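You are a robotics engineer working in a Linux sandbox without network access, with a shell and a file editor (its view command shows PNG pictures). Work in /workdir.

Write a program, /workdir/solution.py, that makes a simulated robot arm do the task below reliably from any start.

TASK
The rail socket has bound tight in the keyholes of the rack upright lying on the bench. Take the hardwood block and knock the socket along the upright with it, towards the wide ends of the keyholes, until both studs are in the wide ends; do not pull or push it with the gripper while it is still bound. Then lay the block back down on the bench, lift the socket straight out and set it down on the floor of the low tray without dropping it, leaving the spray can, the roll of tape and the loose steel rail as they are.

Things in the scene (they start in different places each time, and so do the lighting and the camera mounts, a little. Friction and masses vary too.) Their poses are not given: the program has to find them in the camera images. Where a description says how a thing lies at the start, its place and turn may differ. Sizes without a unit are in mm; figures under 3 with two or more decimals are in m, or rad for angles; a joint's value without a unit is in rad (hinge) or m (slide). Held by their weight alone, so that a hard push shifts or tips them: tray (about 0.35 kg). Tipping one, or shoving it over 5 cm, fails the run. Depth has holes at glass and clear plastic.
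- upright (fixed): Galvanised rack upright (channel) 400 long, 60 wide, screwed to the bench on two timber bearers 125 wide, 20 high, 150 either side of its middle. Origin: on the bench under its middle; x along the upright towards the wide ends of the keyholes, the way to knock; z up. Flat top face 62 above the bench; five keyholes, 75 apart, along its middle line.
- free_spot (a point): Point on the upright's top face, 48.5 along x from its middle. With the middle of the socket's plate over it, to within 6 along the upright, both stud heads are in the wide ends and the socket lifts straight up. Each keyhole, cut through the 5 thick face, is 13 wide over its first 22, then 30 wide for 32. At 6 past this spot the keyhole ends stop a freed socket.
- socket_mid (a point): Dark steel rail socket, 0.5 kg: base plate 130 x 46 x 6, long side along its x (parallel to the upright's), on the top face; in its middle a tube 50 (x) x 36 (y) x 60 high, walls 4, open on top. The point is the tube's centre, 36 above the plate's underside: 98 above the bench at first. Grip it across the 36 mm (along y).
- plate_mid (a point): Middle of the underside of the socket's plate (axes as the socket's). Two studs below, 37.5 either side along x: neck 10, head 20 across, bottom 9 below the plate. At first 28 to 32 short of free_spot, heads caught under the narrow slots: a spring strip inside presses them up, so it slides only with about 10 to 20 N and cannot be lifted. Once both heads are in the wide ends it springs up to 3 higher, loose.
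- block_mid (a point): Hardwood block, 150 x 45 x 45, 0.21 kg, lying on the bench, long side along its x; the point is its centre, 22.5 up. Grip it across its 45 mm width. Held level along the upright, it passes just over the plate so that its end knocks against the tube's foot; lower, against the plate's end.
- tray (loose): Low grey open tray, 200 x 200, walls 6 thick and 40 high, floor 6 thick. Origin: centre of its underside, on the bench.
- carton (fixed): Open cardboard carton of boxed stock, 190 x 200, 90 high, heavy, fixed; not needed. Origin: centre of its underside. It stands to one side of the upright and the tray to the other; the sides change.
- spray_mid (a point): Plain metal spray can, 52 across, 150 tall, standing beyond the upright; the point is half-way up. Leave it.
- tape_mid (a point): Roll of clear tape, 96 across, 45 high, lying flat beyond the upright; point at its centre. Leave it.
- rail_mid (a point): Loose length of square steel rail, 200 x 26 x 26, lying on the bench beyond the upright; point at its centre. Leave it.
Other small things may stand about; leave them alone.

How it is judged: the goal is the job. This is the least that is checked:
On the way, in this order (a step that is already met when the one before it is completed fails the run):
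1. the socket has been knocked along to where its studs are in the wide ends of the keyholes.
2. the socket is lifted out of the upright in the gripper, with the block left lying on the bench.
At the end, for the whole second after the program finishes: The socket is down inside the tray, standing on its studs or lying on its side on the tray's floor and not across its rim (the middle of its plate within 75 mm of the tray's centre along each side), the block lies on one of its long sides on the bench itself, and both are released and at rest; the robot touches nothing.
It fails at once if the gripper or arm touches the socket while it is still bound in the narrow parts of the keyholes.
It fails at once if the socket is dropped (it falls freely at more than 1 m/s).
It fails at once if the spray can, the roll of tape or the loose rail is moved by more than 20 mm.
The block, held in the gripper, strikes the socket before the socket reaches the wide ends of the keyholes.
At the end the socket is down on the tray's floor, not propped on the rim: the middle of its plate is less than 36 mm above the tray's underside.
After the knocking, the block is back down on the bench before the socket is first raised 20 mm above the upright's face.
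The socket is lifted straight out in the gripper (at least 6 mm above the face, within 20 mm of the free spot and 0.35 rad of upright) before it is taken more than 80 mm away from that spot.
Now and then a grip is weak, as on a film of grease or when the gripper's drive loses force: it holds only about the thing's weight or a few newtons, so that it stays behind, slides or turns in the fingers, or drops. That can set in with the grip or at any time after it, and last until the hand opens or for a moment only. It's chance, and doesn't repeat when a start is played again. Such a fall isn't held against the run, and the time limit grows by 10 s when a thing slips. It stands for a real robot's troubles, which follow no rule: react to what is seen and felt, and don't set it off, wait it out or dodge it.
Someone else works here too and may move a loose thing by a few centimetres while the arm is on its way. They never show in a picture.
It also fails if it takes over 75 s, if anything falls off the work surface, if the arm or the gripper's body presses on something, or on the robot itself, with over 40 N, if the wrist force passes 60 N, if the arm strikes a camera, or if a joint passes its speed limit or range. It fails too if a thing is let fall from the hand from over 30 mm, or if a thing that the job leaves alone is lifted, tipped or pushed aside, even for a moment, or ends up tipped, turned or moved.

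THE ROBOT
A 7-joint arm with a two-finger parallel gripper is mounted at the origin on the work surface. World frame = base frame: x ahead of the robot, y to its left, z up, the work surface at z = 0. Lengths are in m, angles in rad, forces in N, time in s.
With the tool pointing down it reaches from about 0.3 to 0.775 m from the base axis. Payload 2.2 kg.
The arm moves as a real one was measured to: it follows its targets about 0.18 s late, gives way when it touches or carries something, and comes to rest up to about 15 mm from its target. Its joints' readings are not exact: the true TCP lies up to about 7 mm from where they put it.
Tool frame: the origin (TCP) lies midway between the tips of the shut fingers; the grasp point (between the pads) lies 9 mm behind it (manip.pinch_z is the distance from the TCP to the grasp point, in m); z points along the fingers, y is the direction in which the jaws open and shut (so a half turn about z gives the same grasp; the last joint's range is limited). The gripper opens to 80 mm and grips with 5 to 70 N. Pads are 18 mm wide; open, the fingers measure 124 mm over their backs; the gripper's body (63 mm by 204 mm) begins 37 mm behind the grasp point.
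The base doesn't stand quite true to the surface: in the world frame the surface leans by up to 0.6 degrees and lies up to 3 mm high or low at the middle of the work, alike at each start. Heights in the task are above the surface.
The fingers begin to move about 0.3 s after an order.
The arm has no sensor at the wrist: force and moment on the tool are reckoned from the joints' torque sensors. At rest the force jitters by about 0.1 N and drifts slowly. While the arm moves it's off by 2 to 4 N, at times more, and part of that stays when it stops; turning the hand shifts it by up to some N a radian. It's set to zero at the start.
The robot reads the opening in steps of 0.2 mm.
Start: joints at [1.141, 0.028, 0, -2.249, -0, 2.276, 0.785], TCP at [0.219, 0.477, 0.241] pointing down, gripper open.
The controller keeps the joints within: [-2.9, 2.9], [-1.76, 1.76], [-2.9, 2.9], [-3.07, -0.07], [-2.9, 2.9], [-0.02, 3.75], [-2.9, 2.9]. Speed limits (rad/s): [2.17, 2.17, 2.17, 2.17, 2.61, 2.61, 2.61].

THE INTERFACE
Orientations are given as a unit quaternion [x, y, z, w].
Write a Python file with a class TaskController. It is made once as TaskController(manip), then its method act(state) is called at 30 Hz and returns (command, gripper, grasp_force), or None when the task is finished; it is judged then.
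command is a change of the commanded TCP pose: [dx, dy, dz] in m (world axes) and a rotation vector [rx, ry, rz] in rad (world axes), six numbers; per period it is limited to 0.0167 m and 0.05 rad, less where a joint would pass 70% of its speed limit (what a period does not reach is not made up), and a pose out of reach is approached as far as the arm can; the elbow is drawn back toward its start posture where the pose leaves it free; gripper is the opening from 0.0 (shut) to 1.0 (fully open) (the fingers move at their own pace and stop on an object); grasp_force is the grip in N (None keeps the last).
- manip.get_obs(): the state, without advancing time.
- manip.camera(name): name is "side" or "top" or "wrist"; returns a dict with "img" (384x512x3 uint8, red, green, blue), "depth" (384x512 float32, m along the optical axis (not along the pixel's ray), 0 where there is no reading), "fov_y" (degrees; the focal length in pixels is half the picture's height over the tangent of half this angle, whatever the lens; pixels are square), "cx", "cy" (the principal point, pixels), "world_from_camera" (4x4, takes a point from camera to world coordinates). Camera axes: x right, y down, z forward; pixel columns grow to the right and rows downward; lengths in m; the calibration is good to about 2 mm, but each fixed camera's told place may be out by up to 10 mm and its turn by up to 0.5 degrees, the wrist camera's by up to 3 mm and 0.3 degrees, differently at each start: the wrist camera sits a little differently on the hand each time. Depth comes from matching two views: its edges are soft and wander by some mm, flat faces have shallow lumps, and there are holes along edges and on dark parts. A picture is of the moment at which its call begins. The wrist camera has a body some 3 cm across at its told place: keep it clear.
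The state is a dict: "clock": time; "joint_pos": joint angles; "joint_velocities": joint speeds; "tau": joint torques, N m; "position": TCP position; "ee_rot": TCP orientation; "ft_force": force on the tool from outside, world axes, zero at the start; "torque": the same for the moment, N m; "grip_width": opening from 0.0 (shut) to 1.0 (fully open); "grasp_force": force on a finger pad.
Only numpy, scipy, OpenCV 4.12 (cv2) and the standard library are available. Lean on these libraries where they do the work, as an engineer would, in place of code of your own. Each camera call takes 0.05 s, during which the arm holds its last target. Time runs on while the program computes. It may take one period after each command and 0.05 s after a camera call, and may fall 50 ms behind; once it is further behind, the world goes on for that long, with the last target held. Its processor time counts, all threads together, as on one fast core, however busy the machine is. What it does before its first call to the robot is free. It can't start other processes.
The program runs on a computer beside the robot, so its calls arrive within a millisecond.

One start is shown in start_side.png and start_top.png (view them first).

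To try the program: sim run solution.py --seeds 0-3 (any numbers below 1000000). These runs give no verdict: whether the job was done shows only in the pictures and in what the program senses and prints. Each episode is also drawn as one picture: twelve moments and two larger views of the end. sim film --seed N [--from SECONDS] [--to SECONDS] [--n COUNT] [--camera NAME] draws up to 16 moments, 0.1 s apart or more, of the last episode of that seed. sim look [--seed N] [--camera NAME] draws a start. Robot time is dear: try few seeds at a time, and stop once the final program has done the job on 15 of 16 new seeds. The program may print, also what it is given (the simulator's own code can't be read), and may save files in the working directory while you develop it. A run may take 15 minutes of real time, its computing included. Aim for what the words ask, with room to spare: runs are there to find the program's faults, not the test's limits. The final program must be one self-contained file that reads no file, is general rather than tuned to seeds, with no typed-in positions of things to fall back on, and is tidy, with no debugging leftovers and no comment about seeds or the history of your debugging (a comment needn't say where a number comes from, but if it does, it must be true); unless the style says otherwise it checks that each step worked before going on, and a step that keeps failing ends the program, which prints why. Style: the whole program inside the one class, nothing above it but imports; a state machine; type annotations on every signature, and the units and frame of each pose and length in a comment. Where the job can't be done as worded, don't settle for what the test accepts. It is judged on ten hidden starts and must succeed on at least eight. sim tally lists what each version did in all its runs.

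View /workdir/start_side.png

View /workdir/start_top.png

```bash
cd /workdir; ls -la; sim --help; sim run --help; sim look --help; sim film --help; python3 -V; nproc
```

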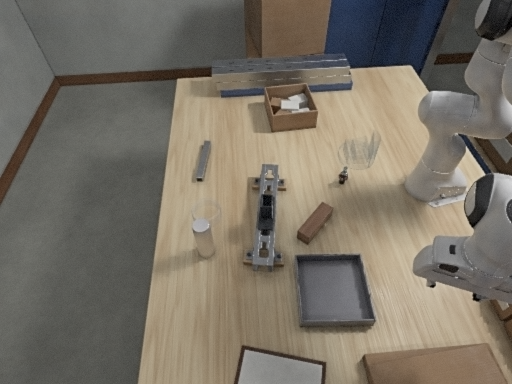

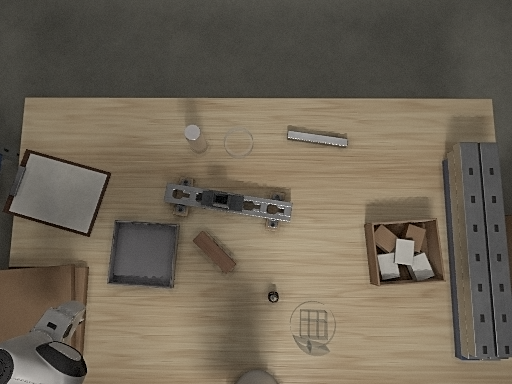

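```text
total 532
drwxr-xr-x  3 agent agent   4096 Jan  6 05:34 .
drwxr-xr-x 23 root  root    4096 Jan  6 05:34 ..
drwxr-xr-x  2 agent agent   4096 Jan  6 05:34 pics
-rw-r--r--  1 agent agent 263824 Jan  1  1970 start_side.png
-rw-r--r--  1 agent agent 265415 Jan  1  1970 start_top.png
usage: sim [-h] {run,look,film,tally} ...

positional arguments:
  {run,look,film,tally}

options:
  -h, --help            show this help message and exit
usage: sim run [-h] [--seeds SEEDS] [--film] program

positional arguments:
  program

options:
  -h, --help     show this help message and exit
  --seeds SEEDS
  --film
usage: sim look [-h] [--seed SEED] [--camera CAMERA]

options:
  -h, --help       show this help message and exit
  --seed SEED
  --camera CAMERA
usage: sim film [-h] [--seed SEED] [--from START] [--to STOP] [--n N]
                [--camera CAMERA]

options:
  -h, --help       show this help message and exit
  --seed SEED
  --from START
  --to STOP
  --n N
  --camera CAMERA
Python 3.13.15
4
```

```bash
cd /workdir; for s in 1 2 3 4 5 6; do sim look --seed $s --camera top; done; sim look --seed 1 --camera wrist; sim look --seed 1; ls pics; sim tally; python3 -c "import cv2,scipy,numpy;print(cv2.__version__,scipy.__version__,numpy.__version__); import matplotlib"
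```

```text
picture: /workdir/pics/look_1.png
picture: /workdir/pics/look_2.png
picture: /workdir/pics/look_3.png
picture: /workdir/pics/look_4.png
picture: /workdir/pics/look_5.png
picture: /workdir/pics/look_6.png
picture: /workdir/pics/look_7.png
picture: /workdir/pics/look_8.png
look_1.png
look_2.png
look_3.png
look_4.png
look_5.png
look_6.png
look_7.png
look_8.png
no runs yet
4.12.0 1.16.1 2.3.5
Traceback (most recent call last):
  File "<string>", line 1, in <module>
    import cv2,scipy,numpy;print(cv2.__version__,scipy.__version__,numpy.__version__); import matplotlib
                                                                                       ^^^^^^^^^^^^^^^^^
ModuleNotFoundError: No module named 'matplotlib'
```

```bash
cd /workdir; python3 -c "
import cv2,numpy as np
im=[cv2.imread(f'pics/look_{i}.png') for i in range(1,9)]
print([i.shape for i in im])
cv2.imwrite('m.png',np.vstack([np.hstack(im[i:i+2]) for i in range(0,8,2)]))"
```

View /workdir/m.png

```text
[(384, 512, 3), (384, 512, 3), (384, 512, 3), (384, 512, 3), (384, 512, 3), (384, 512, 3), (384, 512, 3), (384, 512, 3)]
```

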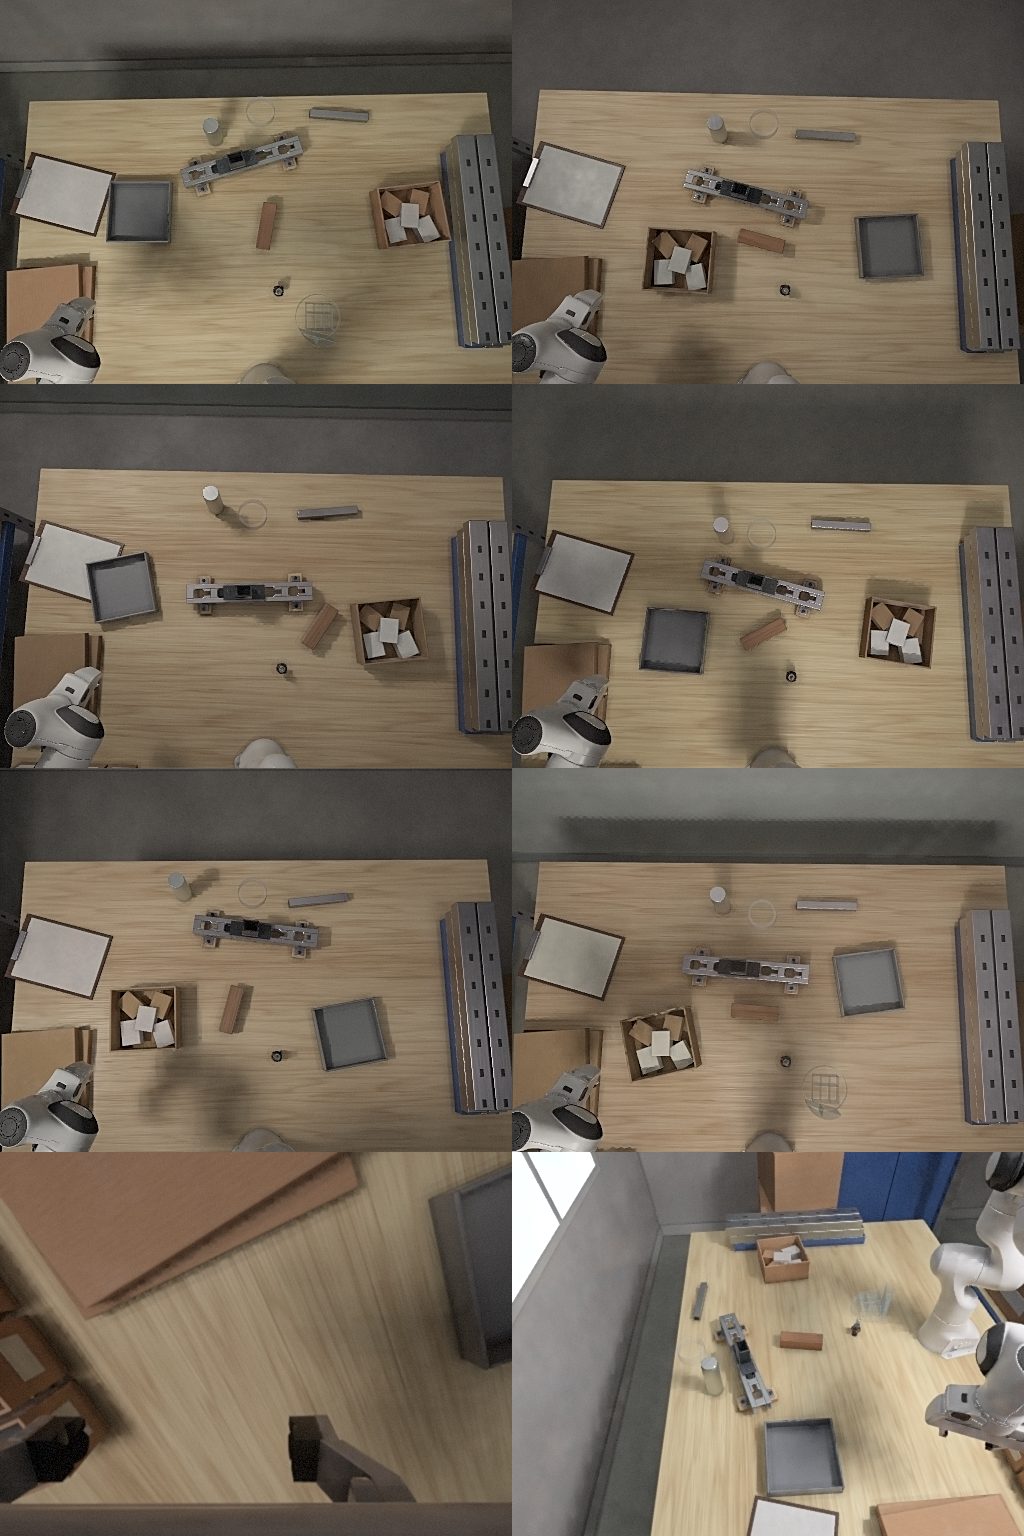

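```bash
cd /workdir; mkdir -p data; cat > probe0.py <<'E'
import numpy as np, pickle, os, time
class TaskController:
    def __init__(s, manip):
        s.m=manip
    def act(s, st):
        d={n:s.m.camera(n) for n in ('top','side','wrist')}
        d['st']=st
        print([a for a in dir(s.m) if not a.startswith('_')], s.m.pinch_z, st)
        n=len(os.listdir('/workdir/data'))
        pickle.dump(d,open(f'/workdir/data/s{n}_{os.getpid()}.pkl','wb'))
        return None
E
for s in 0 1 2 3 4 5; do sim run probe0.py --seeds $s; done; ls data
```

```text
seed 0: ran (1.45 s)
  peaks (forces smoothed over 0.04 s; joint_speed as a share of its limit): {'wrist_N': 0.03, 'joint_speed': 0.0}
  printed:
    ['MotionError', 'camera', 'get_obs', 'pinch_z'] 0.0088 {'clock': 0.0, 'joint_pos': array([ 1.14089521e+00,  2.66837964e-02,  1.09122637e-04, -2.24792924e+00,
           -2.24642833e-07,  2.27616431e+00,  7.85409389e-01]), 'joint_velocities': array([-0.00187427, -0.00099334, -0.00129066, -0.00044146,  0.0009879 ,
            0.00247963,  0.00036529]), 'tau': array([ -0.31485502, -28.9222485 ,  -0.24985937,  20.68626346,
             0.47767057,   2.21229188,   0.22061496]), 'position': array([0.21891735, 0.47760091, 0.24202055]), 'ee_rot': array([ 8.41632947e-01,  5.40049424e-01,  6.52057225e-04, -4.20043955e-04]), 'ft_force': array([0., 0., 0.]), 'torque': array([-0.00156379, -0.00101152, -0.00235219]), 'grasp_force': 0.0, 'grip_width': 1.0002484472049689}
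1 run
seed 1: ran (1.45 s)
  peaks (forces smoothed over 0.04 s; joint_speed as a share of its limit): {'wrist_N': 0.03, 'joint_speed': 0.0}
  printed:
    ['MotionError', 'camera', 'get_obs', 'pinch_z'] 0.0088 {'clock': 0.0, 'joint_pos': array([ 1.14090114e+00,  2.66892342e-02,  1.00847827e-04, -2.24793515e+00,
            1.45150148e-06,  2.27618001e+00,  7.85397661e-01]), 'joint_velocities': array([-0.00160173, -0.00030118,  0.00226521,  0.0011709 ,  0.00122186,
            0.00106491,  0.00089925]), 'tau': array([ -0.31187421, -28.90006846,  -0.23919662,  20.71266633,
             0.49742827,   2.22081057,   0.22026768]), 'position': array([0.21891855, 0.47760097, 0.24201651]), 'ee_rot': array([ 8.41630704e-01,  5.40052917e-01,  6.53605577e-04, -4.21658826e-04]), 'ft_force': array([0., 0., 0.]), 'torque': array([ 0.00232116, -0.00531071,  0.00157123]), 'grasp_force': 0.0, 'grip_width': 1.0002484472049689}
1 run
seed 2: ran (1.45 s)
  peaks (forces smoothed over 0.04 s; joint_speed as a share of its limit): {'wrist_N': 0.03, 'joint_speed': 0.0}
  printed:
    ['MotionError', 'camera', 'get_obs', 'pinch_z'] 0.0088 {'clock': 0.0, 'joint_pos': array([ 1.14090913e+00,  2.66894373e-02,  1.04664022e-04, -2.24792980e+00,
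           -5.00401757e-06,  2.27618477e+00,  7.85401615e-01]), 'joint_velocities': array([ 0.00115134,  0.00044245,  0.00136983, -0.00180022,  0.00099178,
            0.00011392,  0.00032313]), 'tau': array([ -0.31525515, -28.92042722,  -0.27234645,  20.68602153,
             0.48374703,   2.21379721,   0.19662373]), 'position': array([0.21891488, 0.47760616, 0.24201915]), 'ee_rot': array([ 8.41627452e-01,  5.40057977e-01,  6.59073099e-04, -4.22313188e-04]), 'ft_force': array([0., 0., 0.]), 'torque': array([ 0.00058458,  0.00304978, -0.00166102]), 'grasp_force': 0.0, 'grip_width': 1.0002484472049689}
1 run
seed 3: ran (1.45 s)
  peaks (forces smoothed over 0.04 s; joint_speed as a share of its limit): {'wrist_N': 0.03, 'joint_speed': 0.0}
  printed:
    ['MotionError', 'camera', 'get_obs', 'pinch_z'] 0.0088 {'clock': 0.0, 'joint_pos': array([ 1.14090337e+00,  2.66883696e-02,  9.87376652e-05, -2.24793047e+00,
            9.43737954e-06,  2.27617688e+00,  7.85403486e-01]), 'joint_velocities': array([ 1.78472271e-04,  8.10289984e-04, -1.14909415e-04, -1.36626873e-03,
            8.88118259e-05, -1.48383576e-03,  8.00765327e-05]), 'tau': array([ -0.29273662, -28.91095557,  -0.26076649,  20.66576554,
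             0.48317039,   2.22667106,   0.22489675]), 'position': array([0.21891824, 0.47760253, 0.24201872]), 'ee_rot': array([ 8.41633640e-01,  5.40048340e-01,  6.52993599e-04, -4.24849916e-04]), 'ft_force': array([0., 0., 0.]), 'torque': array([-0.00154483, -0.0021476 , -0.00328405]), 'grasp_force': 0.0, 'grip_width': 1.0002484472049689}
1 run
seed 4: ran (1.45 s)
  peaks (forces smoothed over 0.04 s; joint_speed as a share of its limit): {'wrist_N': 0.03, 'joint_speed': 0.0}
  printed:
    ['MotionError', 'camera', 'get_obs', 'pinch_z'] 0.0088 {'clock': 0.0, 'joint_pos': array([ 1.14090254e+00,  2.66894840e-02,  1.02988499e-04, -2.24792571e+00,
            2.68922955e-06,  2.27617648e+00,  7.85390610e-01]), 'joint_velocities': array([-5.49360375e-04, -1.04910705e-03, -6.02749198e-04, -1.89801229e-06,
            8.03630210e-04, -7.23155601e-04,  7.52441379e-05]), 'tau': array([ -0.30729546, -28.93837764,  -0.2688718 ,  20.69008909,
             0.47308041,   2.24299679,   0.19125061]), 'position': array([0.21891799, 0.47760455, 0.24202017]), 'ee_rot': array([ 8.41628059e-01,  5.40057035e-01,  6.55716196e-04, -4.23605703e-04]), 'ft_force': array([0., 0., 0.]), 'torque': array([ 0.00609986, -0.00438117,  0.00655055]), 'grasp_force': 0.0, 'grip_width': 1.0002484472049689}
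1 run
seed 5: ran (1.45 s)
  peaks (forces smoothed over 0.04 s; joint_speed as a share of its limit): {'wrist_N': 0.03, 'joint_speed': 0.0}
  printed:
    ['MotionError', 'camera', 'get_obs', 'pinch_z'] 0.0088 {'clock': 0.0, 'joint_pos': array([ 1.14090382e+00,  2.66831924e-02,  1.01445658e-04, -2.24793952e+00,
            3.81639465e-06,  2.27616902e+00,  7.85388813e-01]), 'joint_velocities': array([-0.00092465, -0.00187357,  0.00081966, -0.00047051,  0.00091034,
           -0.00270047, -0.00100535]), 'tau': array([ -0.29804422, -28.94376479,  -0.24854344,  20.6555562 ,
             0.46907797,   2.20828883,   0.2296663 ]), 'position': array([0.21891524, 0.4775985 , 0.24201682]), 'ee_rot': array([ 8.41627847e-01,  5.40057377e-01,  6.49196330e-04, -4.19906465e-04]), 'ft_force': array([0., 0., 0.]), 'torque': array([-0.00051551,  0.00137985,  0.00221192]), 'grasp_force': 0.0, 'grip_width': 1.0002484472049689}
1 run
s0_1307.pkl
s1_1444.pkl
s2_1581.pkl
s3_1718.pkl
s4_1855.pkl
s5_1992.pkl
```

```bash
cd /workdir; cat > util.py <<'E'
import numpy as np, cv2, pickle, glob
from scipy.spatial.transform import Rotation as R
def cloud(c):
    d=c['depth'];h,w=d.shape;f=h/2/np.tan(np.radians(c['fov_y'])/2)
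    u,v=np.meshgrid(np.arange(w),np.arange(h))
    P=np.stack([(u-c['cx'])/f*d,(v-c['cy'])/f*d,d],-1)
    T=np.array(c['world_from_camera'])
    return P@T[:3,:3].T+T[:3,3], d>0
def hcol(c,lo=-.01,hi=.13):
    P,ok=cloud(c)
    im=cv2.applyColorMap(np.clip((P[...,2]-lo)/(hi-lo)*255,0,255).astype(np.uint8),cv2.COLORMAP_TURBO)
    im[~ok]=0
    return im
E
python3 -c "
from util import *
np.set_printoptions(precision=4,suppress=True)
rows=[]
for i,f in enumerate(sorted(glob.glob('data/s*'))):
    d=pickle.load(open(f,'rb'))
    if i<2:
      for n in ('top','side','wrist'):
        c=d[n];print(n,c['fov_y'],c['cx'],c['cy'],c.keys());print(c['world_from_camera'])
      T=np.eye(4);T[:3,:3]=R.from_quat(d['st']['ee_rot']).as_matrix();T[:3,3]=d['st']['position']
      print(np.linalg.inv(T)@d['wrist']['world_from_camera'])
    if i<3: rows.append(np.hstack([hcol(d[n]) for n in ('top','side','wrist')]))
cv2.imwrite('m.png',np.vstack(rows))
d=pickle.load(open(sorted(glob.glob('data/s*'))[0],'rb'))
c=d['top']
cv2.imwrite('m2.png',np.vstack([cv2.resize(x[110:300,90:330],None,fx=4,fy=4,interpolation=cv2.INTER_CUBIC) for x in (c['img'][...,::-1],hcol(c))]))
"
```

View /workdir/m.png

View /workdir/m2.png

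```text
top 50.959368577372764 258.57470716974683 187.4798339523418 dict_keys(['img', 'depth', 'fov_y', 'cx', 'cy', 'world_from_camera'])
[[-0.0102 -0.9893  0.1458  0.4329]
 [-0.9999  0.0106  0.0019 -0.0032]
 [-0.0034 -0.1458 -0.9893  1.3154]
 [ 0.      0.      0.      1.    ]]
side 58.46167648677578 257.4698290892487 185.5210200826994 dict_keys(['img', 'depth', 'fov_y', 'cx', 'cy', 'world_from_camera'])
[[-0.9989  0.0126 -0.046   0.6641]
 [ 0.0396  0.7563 -0.653   0.7463]
 [ 0.0266 -0.6541 -0.756   0.9434]
 [ 0.      0.      0.      1.    ]]
wrist 70.99685355683668 254.5393523864564 189.11788236829523 dict_keys(['img', 'depth', 'fov_y', 'cx', 'cy', 'world_from_camera'])
[[ 0.9088 -0.3975 -0.1268  0.2687]
 [-0.4172 -0.866  -0.2756  0.5261]
 [-0.0003  0.3034 -0.9529  0.3335]
 [ 0.      0.      0.      1.    ]]
[[-0.0006 -0.9524 -0.3048  0.0649]
 [ 1.     -0.0004 -0.0004  0.025 ]
 [ 0.0003 -0.3048  0.9524 -0.0913]
 [ 0.      0.      0.      1.    ]]
top 50.959368577372764 258.57470716974683 187.4798339523418 dict_keys(['img', 'depth', 'fov_y', 'cx', 'cy', 'world_from_camera'])
[[-0.0199 -0.9879  0.154   0.4106]
 [-0.9997  0.0214  0.0084  0.0088]
 [-0.0116 -0.1538 -0.988   1.3335]
 [ 0.      0.      0.      1.    ]]
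side 58.46167648677578 257.4698290892487 185.5210200826994 dict_keys(['img', 'depth', 'fov_y', 'cx', 'cy', 'world_from_camera'])
[[-0.9969  0.0617 -0.0484  0.6639]
 [ 0.0783  0.7561 -0.6498  0.7602]
 [-0.0035 -0.6516 -0.7586  0.9584]
 [ 0.      0.      0.      1.    ]]
wrist 70.99685355683668 254.5393523864564 189.11788236829523 dict_keys(['img', 'depth', 'fov_y', 'cx', 'cy', 'world_from_camera'])
[[ 0.9088 -0.3975 -0.1268  0.2687]
 [-0.4172 -0.866  -0.2756  0.5261]
 [-0.0003  0.3034 -0.9529  0.3335]
 [ 0.      0.      0.      1.    ]]
[[-0.0006 -0.9524 -0.3048  0.0649]
 [ 1.     -0.0005 -0.0004  0.025 ]
 [ 0.0003 -0.3048  0.9524 -0.0913]
 [ 0.      0.      0.      1.    ]]
```

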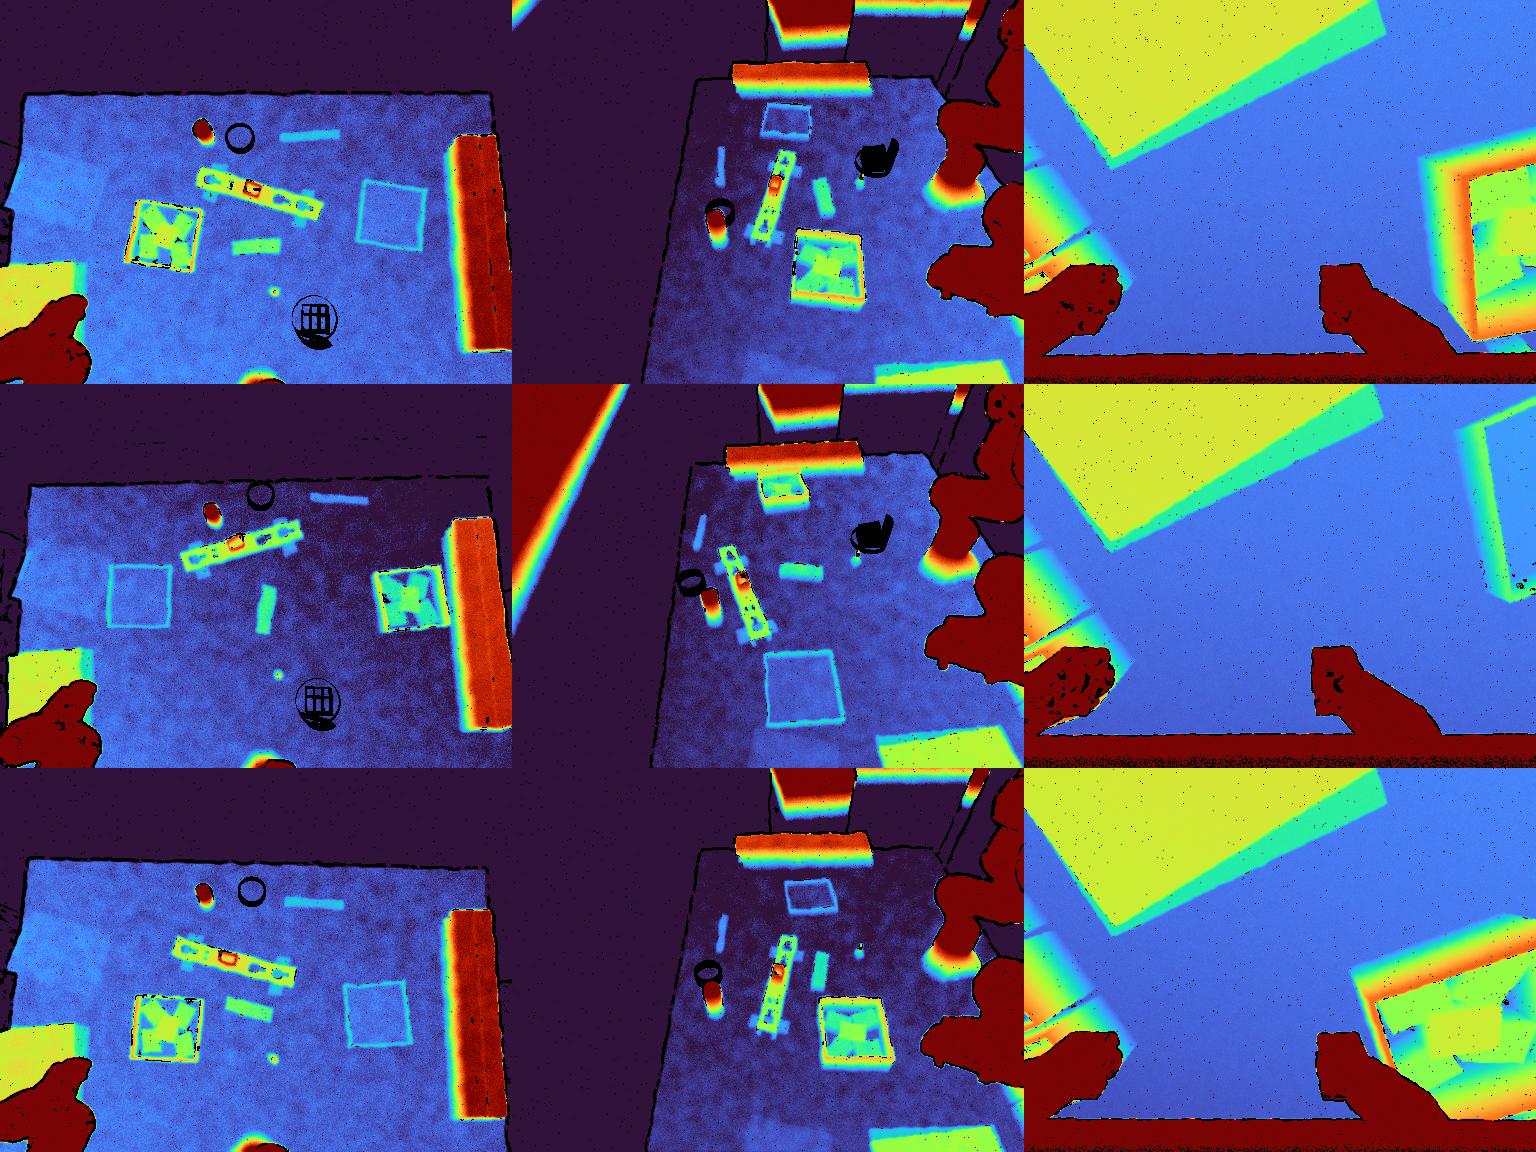

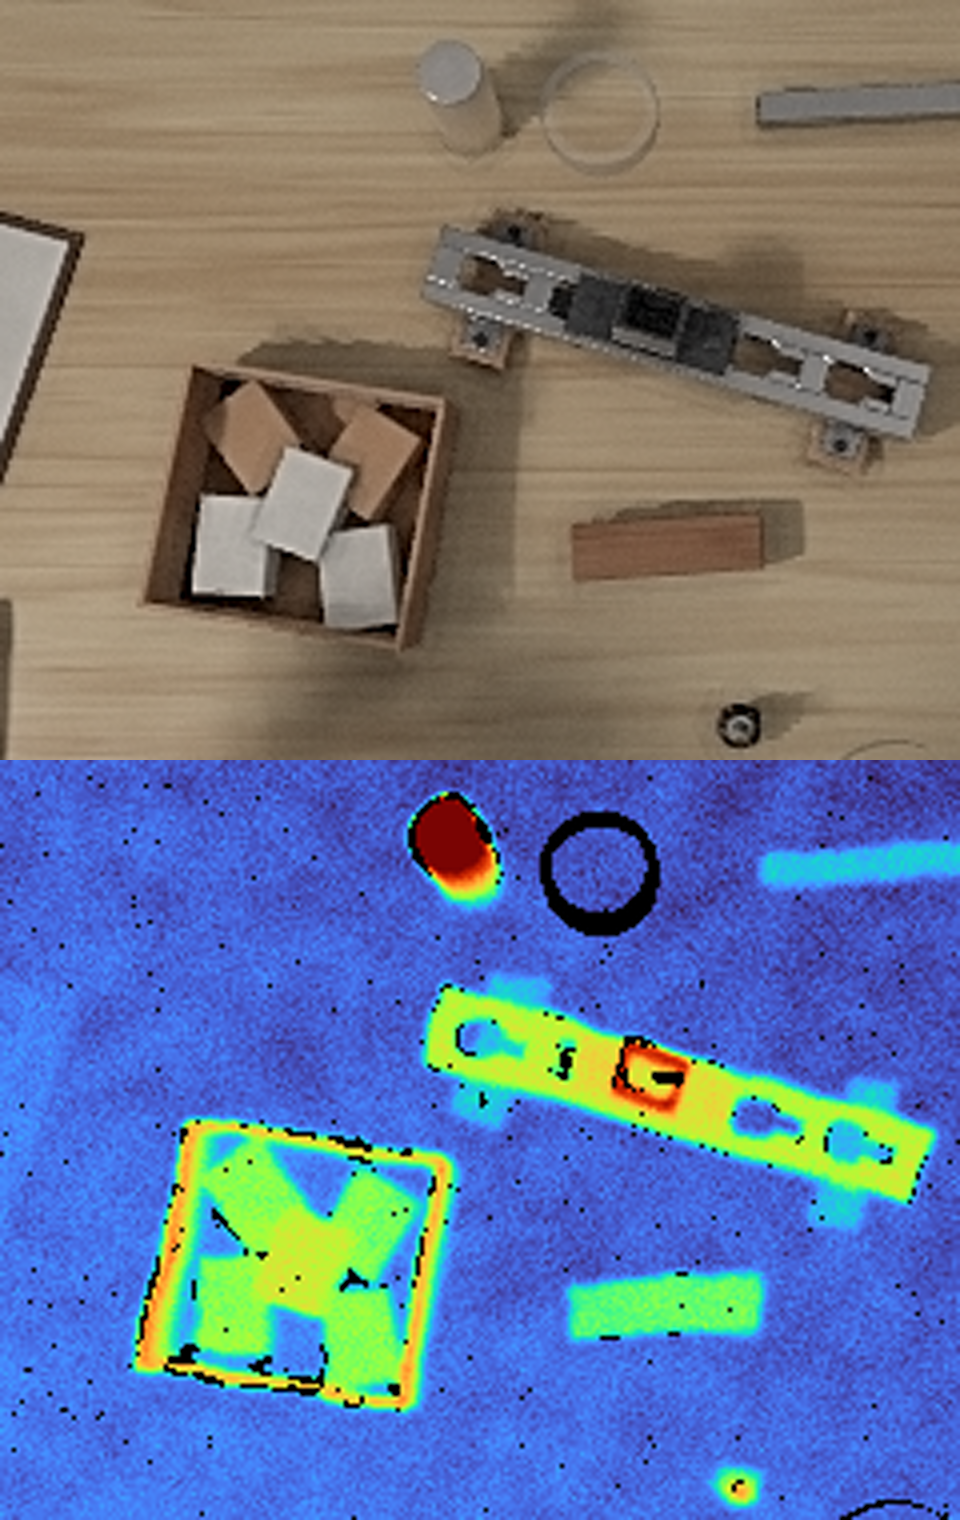

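```bash
cd /workdir; for s in $(seq 10 33); do sim look --seed $s --camera top; done >/dev/null; python3 -c "
import cv2,numpy as np
im=[cv2.imread(f'pics/look_{i}.png')[80:360,50:480] for i in range(9,33)]
cv2.imwrite('m.png',np.vstack([np.hstack(im[i:i+4]) for i in range(0,24,4)]))"
```

View /workdir/m.png

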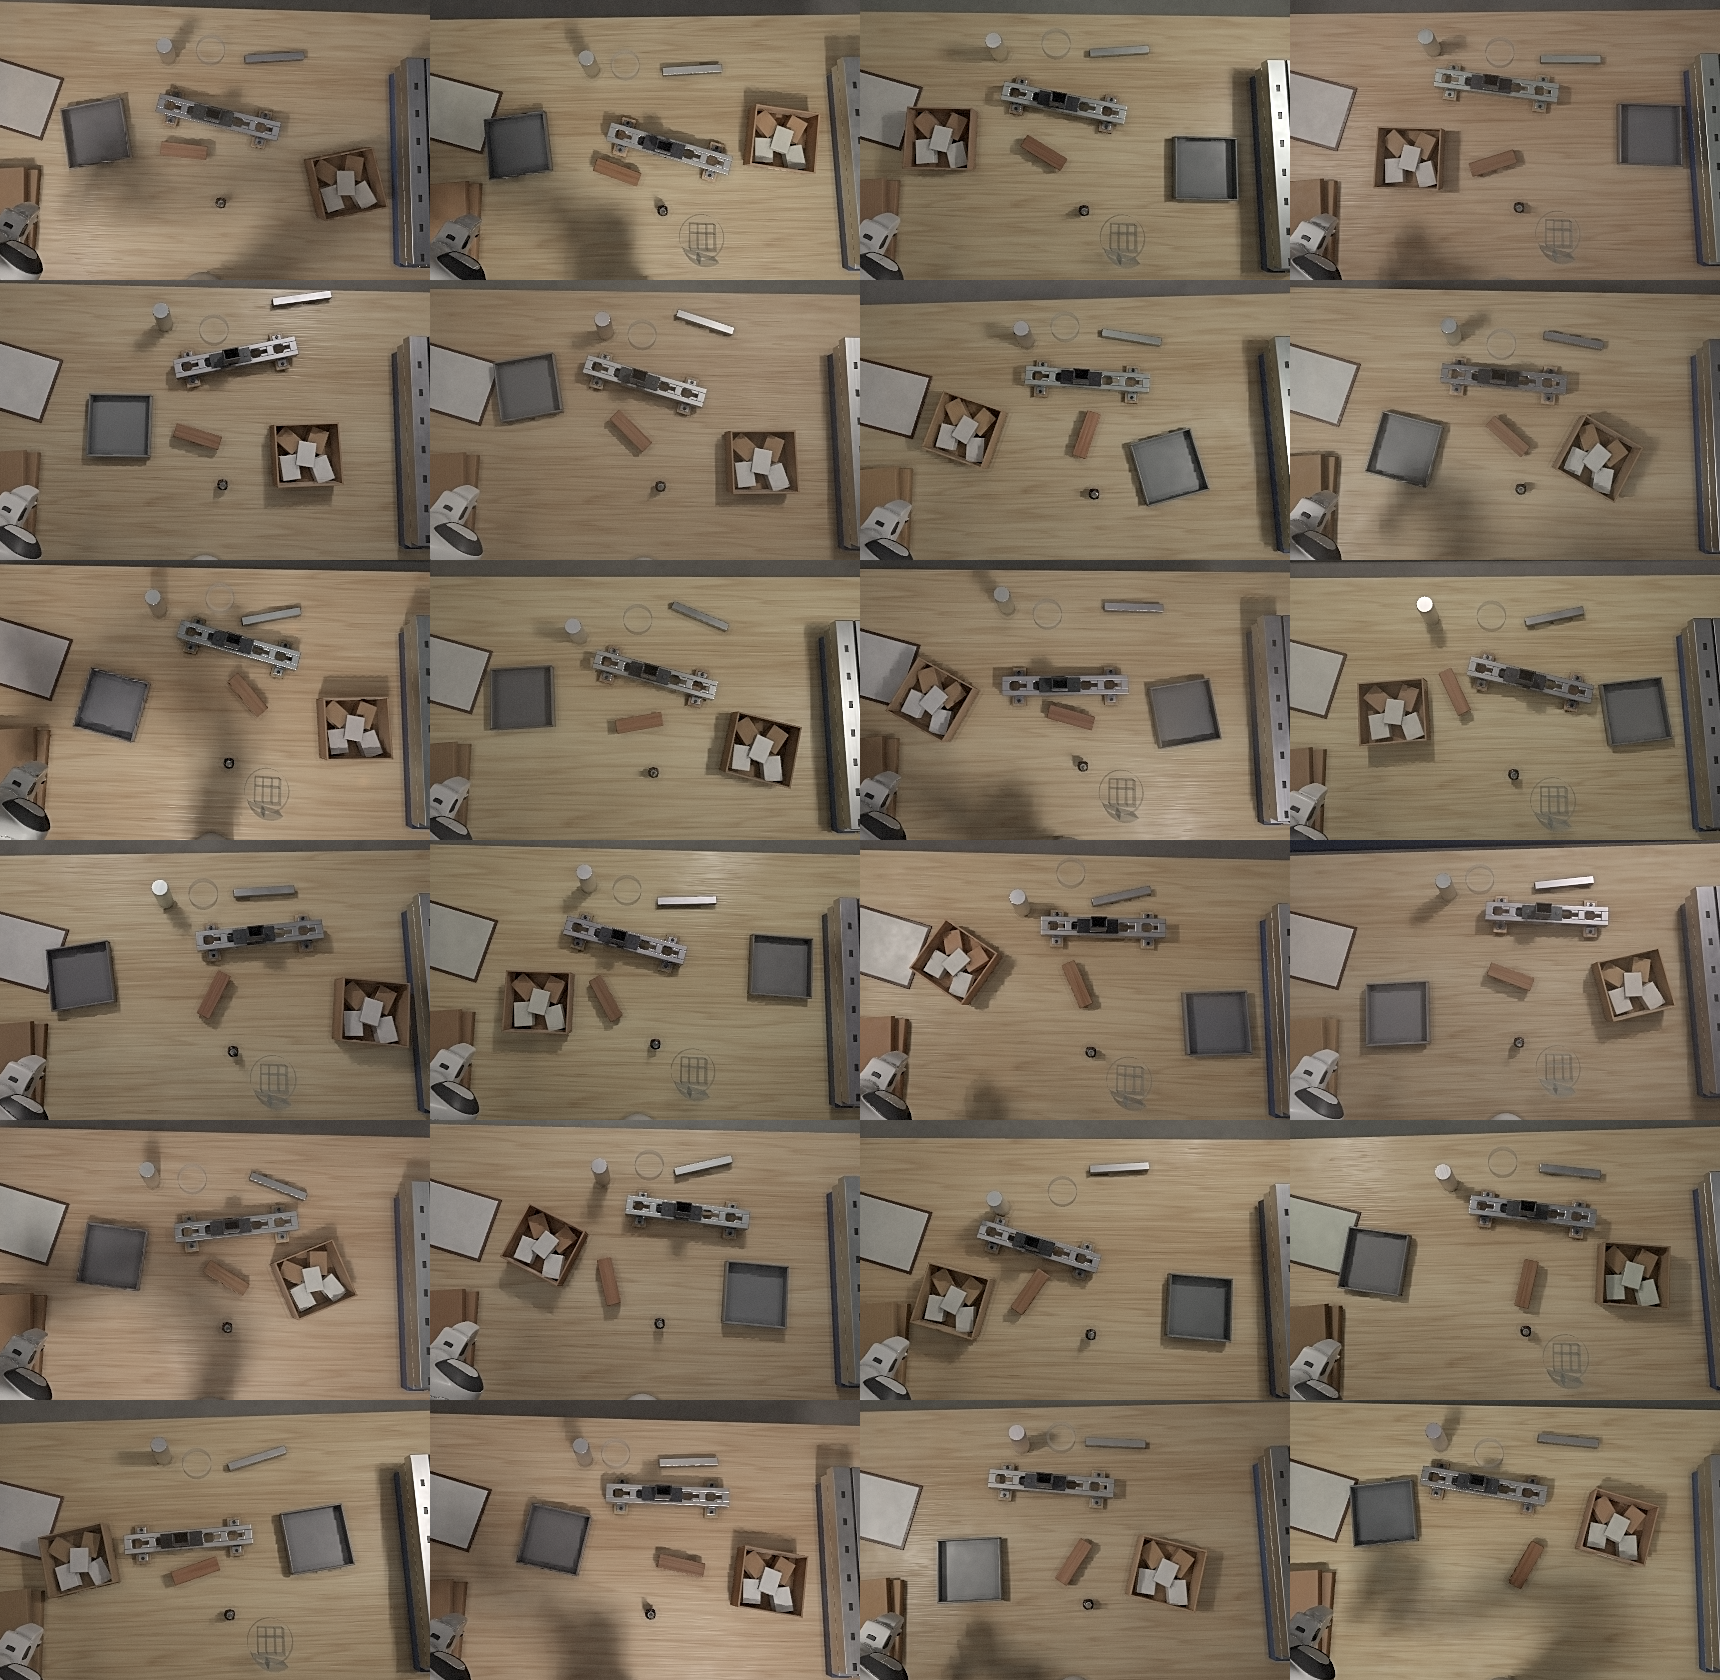

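```bash
cd /workdir; cat > t1.py <<'E'
from util import *
np.set_printoptions(precision=4,suppress=True)
for f in sorted(glob.glob('data/s*')):
    d=pickle.load(open(f,'rb'))
    P,ok=cloud(d['top'])
    m=ok&(P[...,0]>.25)&(P[...,0]<.85)&(abs(P[...,1])<.55)&(abs(P[...,2])<.03)
    Q=P[m]
    for tol in (.03,.01,.005,.004):
        A=np.c_[Q[:,:2],np.ones(len(Q))]
        if tol==.03: s=np.ones(len(Q),bool)
        else: s=abs(Q[:,2]-A@c)<tol
        c=np.linalg.lstsq(A[s],Q[s,2],rcond=None)[0]
    H=P[...,2]-P[...,0]*c[0]-P[...,1]*c[1]-c[2]
    print(f,c,np.std((Q[:,2]-A@c)[s]))
    n,lab=cv2.connectedComponents((ok&(H>.033)&(P[...,0]>.2)&(abs(P[...,1])<.6)).astype(np.uint8))
    for i in range(1,n):
        k=lab==i
        if k.sum()<200: continue
        r=cv2.minAreaRect((P[k][:,:2]*1000).astype(np.float32))
        print('   ',np.round(r[0]),np.round(r[1]),round(r[2],1),np.median(H[k]).round(4),np.median(d['top']['img'][k],0), P[k&(H>.11)].mean(0) if (k&(H>.11)).any() else '')
E
python3 t1.py
```

```text
data/s0_1307.pkl [-0.01    0.0061  0.0112] 0.0020784859100038897
    [805. 166.] [52. 88.] 85.7 0.1364 [137. 127. 111.] [0.7829 0.1666 0.1456]
    [601.  -2.] [410.  74.] 73.3 0.0595 [109. 103.  97.] [0.6095 0.0225 0.1174]
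    [473. 299.] [225. 203.] 80.6 0.0495 [150. 121.  99.] 
    [436.   9.] [ 42. 145.] 1.4 0.0425 [118.  86.  65.] 
    [344. 577.] [103.  53.] 5.4 0.0596 [152. 120.  93.] 
    [260. 474.] [251. 119.] 89.8 0.4824 [98. 92. 86.] [0.2485 0.4304 0.4663]
data/s1_1444.pkl [-0.0107  0.0135  0.0031] 0.0020859919307817387
    [795. 164.] [66. 52.] 20.8 0.1308 [122. 111.  89.] [0.7852 0.1602 0.1366]
    [704.  74.] [ 82. 406.] 14.6 0.0603 [102.  97.  89.] [0.6901 0.089  0.1105]
    [ 466. -474.] [532. 252.] 0.0 0.0583 [101.  84.  67.] [ 0.4589 -0.5979  0.1089]
    [491.   1.] [ 46. 151.] 77.9 0.0451 [111.  83.  65.] 
    [318. 586.] [118.  53.] 24.3 0.0539 [149. 117.  90.] 
    [252. 448.] [178. 103.] 89.9 0.4821 [94. 90. 83.] [0.2379 0.4474 0.4606]
data/s2_1581.pkl [-0.0059  0.0057  0.0083] 0.002097473217536543
    [818. 186.] [80. 46.] 25.1 0.1321 [123.  114.5  96.5] [0.8022 0.1758 0.1459]
    [604.  82.] [409.  75.] 76.1 0.0602 [94. 88. 82.] [0.6046 0.0965 0.1187]
    [389. 290.] [221. 204.] 87.3 0.05 [114.  93.  74.] 
    [453.  33.] [149.  44.] 74.9 0.044 [111.  83.  62.] 
    [274. 488.] [316. 126.] 60.4 0.4804 [100.  91.  85.] [0.2465 0.4339 0.472 ]
data/s3_1718.pkl [-0.0098 -0.0001  0.0162] 0.0020713825968744007
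    [837. 188.] [92. 49.] 44.9 0.1246 [126. 113. 100.] [0.8186 0.173  0.1481]
    [531.  52.] [ 74. 405.] 3.1 0.0599 [109. 101.  96.] [0.5209 0.0665 0.1238]
    [ 418. -399.] [203. 223.] 6.8 0.05 [104.  87.  70.] 
    [ 427. -175.] [ 48. 147.] 55.1 0.0426 [103.  79.  62.] 
    [331. 561.] [115.  82.] 2.6 0.0576 [111.  90.  70.] [0.2785 0.5723 0.1288]
    [254. 470.] [259. 108.] 90.0 0.484 [126. 122. 116.] [0.2418 0.4274 0.4725]
data/s4_1855.pkl [-0.0134  0.0062  0.0034] 0.002097675272139424
    [758. 183.] [88. 58.] 40.6 0.136 [133. 121. 100.] [0.7419 0.1721 0.1358]
    [573.  49.] [408.  73.] 75.7 0.0598 [102.  96.  93.] [0.5795 0.0716 0.1088]
    [ 428. -391.] [225. 205.] 81.0 0.0501 [126. 105.  85.] 
    [417.  42.] [ 45. 148.] 26.9 0.0449 [115.  86.  67.] 
    [335. 581.] [103.  50.] 9.6 0.0563 [95. 75. 56.] 
    [253. 470.] [241. 106.] 90.0 0.4826 [94. 89. 84.] [0.2402 0.4382 0.4591]
data/s5_1992.pkl [-0.011  0.005  0.004] 0.002088618032516376
    [849. 263.] [102.  58.] 21.0 0.1209 [124. 120. 102.] [0.8248 0.2474 0.1356]
    [689.  11.] [407.  77.] 83.5 0.0601 [97. 88. 83.] [0.6843 0.0269 0.1107]
    [441.  91.] [ 43. 147.] 72.1 0.0444 [117.  91.  72.] 
    [416. 367.] [202. 224.] 1.8 0.0492 [146. 122.  97.] 
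    [334. 577.] [ 47. 116.] 89.9 0.0585 [145. 120.  91.] 
    [256. 465.] [231. 113.] 90.0 0.4848 [90. 86. 81.] [0.2425 0.4363 0.4611]
```

```bash
cd /workdir; cat > probe1.py <<'E'
import numpy as np, pickle
from scipy.spatial.transform import Rotation as R
def down(y): return R.from_euler('z',y)*R.from_euler('x',np.pi)
class TaskController:
    def __init__(s, manip):
        s.m=manip; s.g=s.run(); s.log=[]; s.pics={}; s.grip=1.; s.force=60.; s.p=None; s.tag=''
    def act(s, st):
        s.st=st
        if s.p is None:
            s.p=st['position'].copy(); s.R=R.from_quat(st['ee_rot']); s.ref=s.p.copy(); s.refR=s.R; s.b=np.zeros(3); s.bR=np.zeros(3)
        try: next(s.g)
        except StopIteration:
            pickle.dump((s.log,s.pics),open('/workdir/p1.pkl','wb')); return None
        p=s.ref+s.b; r=R.from_rotvec(s.bR)*s.refR
        c=np.r_[p-s.p,(r*s.R.inv()).as_rotvec()]; s.p=p; s.R=r
        s.log.append(dict(st,cmd=p.copy(),ref=s.ref.copy(),cmdR=r.as_quat(),refR=s.refR.as_quat(),tag=s.tag))
        return c,s.grip,s.force
    def move(s,p,yaw,T):
        p=np.array(p);p0=s.ref.copy();r0=s.refR;rv=(down(yaw)*r0.inv()).as_rotvec();n=int(T*30)
        for i in range(1,n+1):
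            u=i/n;u=u*u*(3-2*u); s.ref=p0+(p-p0)*u; s.refR=R.from_rotvec(rv*u)*r0; yield
    def wait(s,T):
        for i in range(int(T*30)): yield
    def settle(s,T):
        for i in range(int(T*30)):
            s.b=s.b+.08*(s.ref-s.st['position']); s.bR=s.bR+.08*(s.refR*R.from_quat(s.st['ee_rot']).inv()).as_rotvec(); yield
    def snap(s,n,cams=('wrist',)):
        s.pics[n]={c:s.m.camera(c) for c in cams}; s.pics[n]['st']=s.m.get_obs()
    def run(s):
        yu=np.radians(73.3); ax=np.array([np.cos(yu),np.sin(yu),0]); U=np.array([.601,-.002,0]); Z=np.array([0,0,1.])
        s.tag='a'; yield from s.move(U-.02*ax+.22*Z,yu,2.0); yield from s.wait(1); s.snap('up',('wrist','top','side'))
        s.tag='as'; yield from s.settle(1.2); s.snap('up2')
        B=np.array([.436,.009,0]); yb=np.radians(91.4)
        s.tag='b'; yield from s.move(B+.14*Z,yb,1.2); yield from s.wait(.7); s.tag='bs'; yield from s.settle(1.2); s.snap('blk')
        s.tag='c'; yield from s.move(B+.025*Z,yb,1.0); yield from s.wait(.6); s.tag='cs'; yield from s.settle(1.); s.snap('blk2')
        s.tag='g'; s.grip=0; yield from s.wait(1.2); s.snap('grip')
        s.tag='l'; yield from s.move(B+.17*Z,yb,1.0); yield from s.wait(.6); s.snap('lift')
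        s.tag='m'; yield from s.move(U-.03*ax+.18*Z,yu,1.0); yield from s.wait(.6); s.snap('over')
        s.tag='n'; yield from s.move(U-.11*ax+.18*Z,yu,.7); yield from s.move(U-.11*ax+.103*Z,yu,.8); yield from s.wait(.5);s.tag='ns'; yield from s.settle(1.); s.snap('ready',('wrist','top','side'))
        for k,x in enumerate((-.07,-.06,-.05,-.04)):
            s.tag=f'k{k}'; yield from s.move(U+x*ax+.103*Z,yu,.27); yield from s.wait(.3); s.snap(f'k{k}')
            s.tag=f'r{k}'; yield from s.move(U+(x-.03)*ax+.103*Z,yu,.3); yield from s.wait(.4); s.snap(f'r{k}',('wrist','side'))
        s.tag='m2'; yield from s.move(U-.07*ax+.18*Z,yu,.7); yield from s.wait(.4); s.snap('over2')
        s.tag='m3'; yield from s.move(U-.0*ax+.2*Z,yu,.7); yield from s.wait(.4); s.snap('over3')
E
sim run probe1.py --seeds 0
```

```text
seed 0: ran (27.26 s, 0.09 s of it while the program computed)
  peaks (forces smoothed over 0.04 s; joint_speed as a share of its limit): {'wrist_N': 7.19, 'joint_speed': 0.42}
seed 0 drawn, picture: /workdir/pics/film_7_0.png
1 run
```

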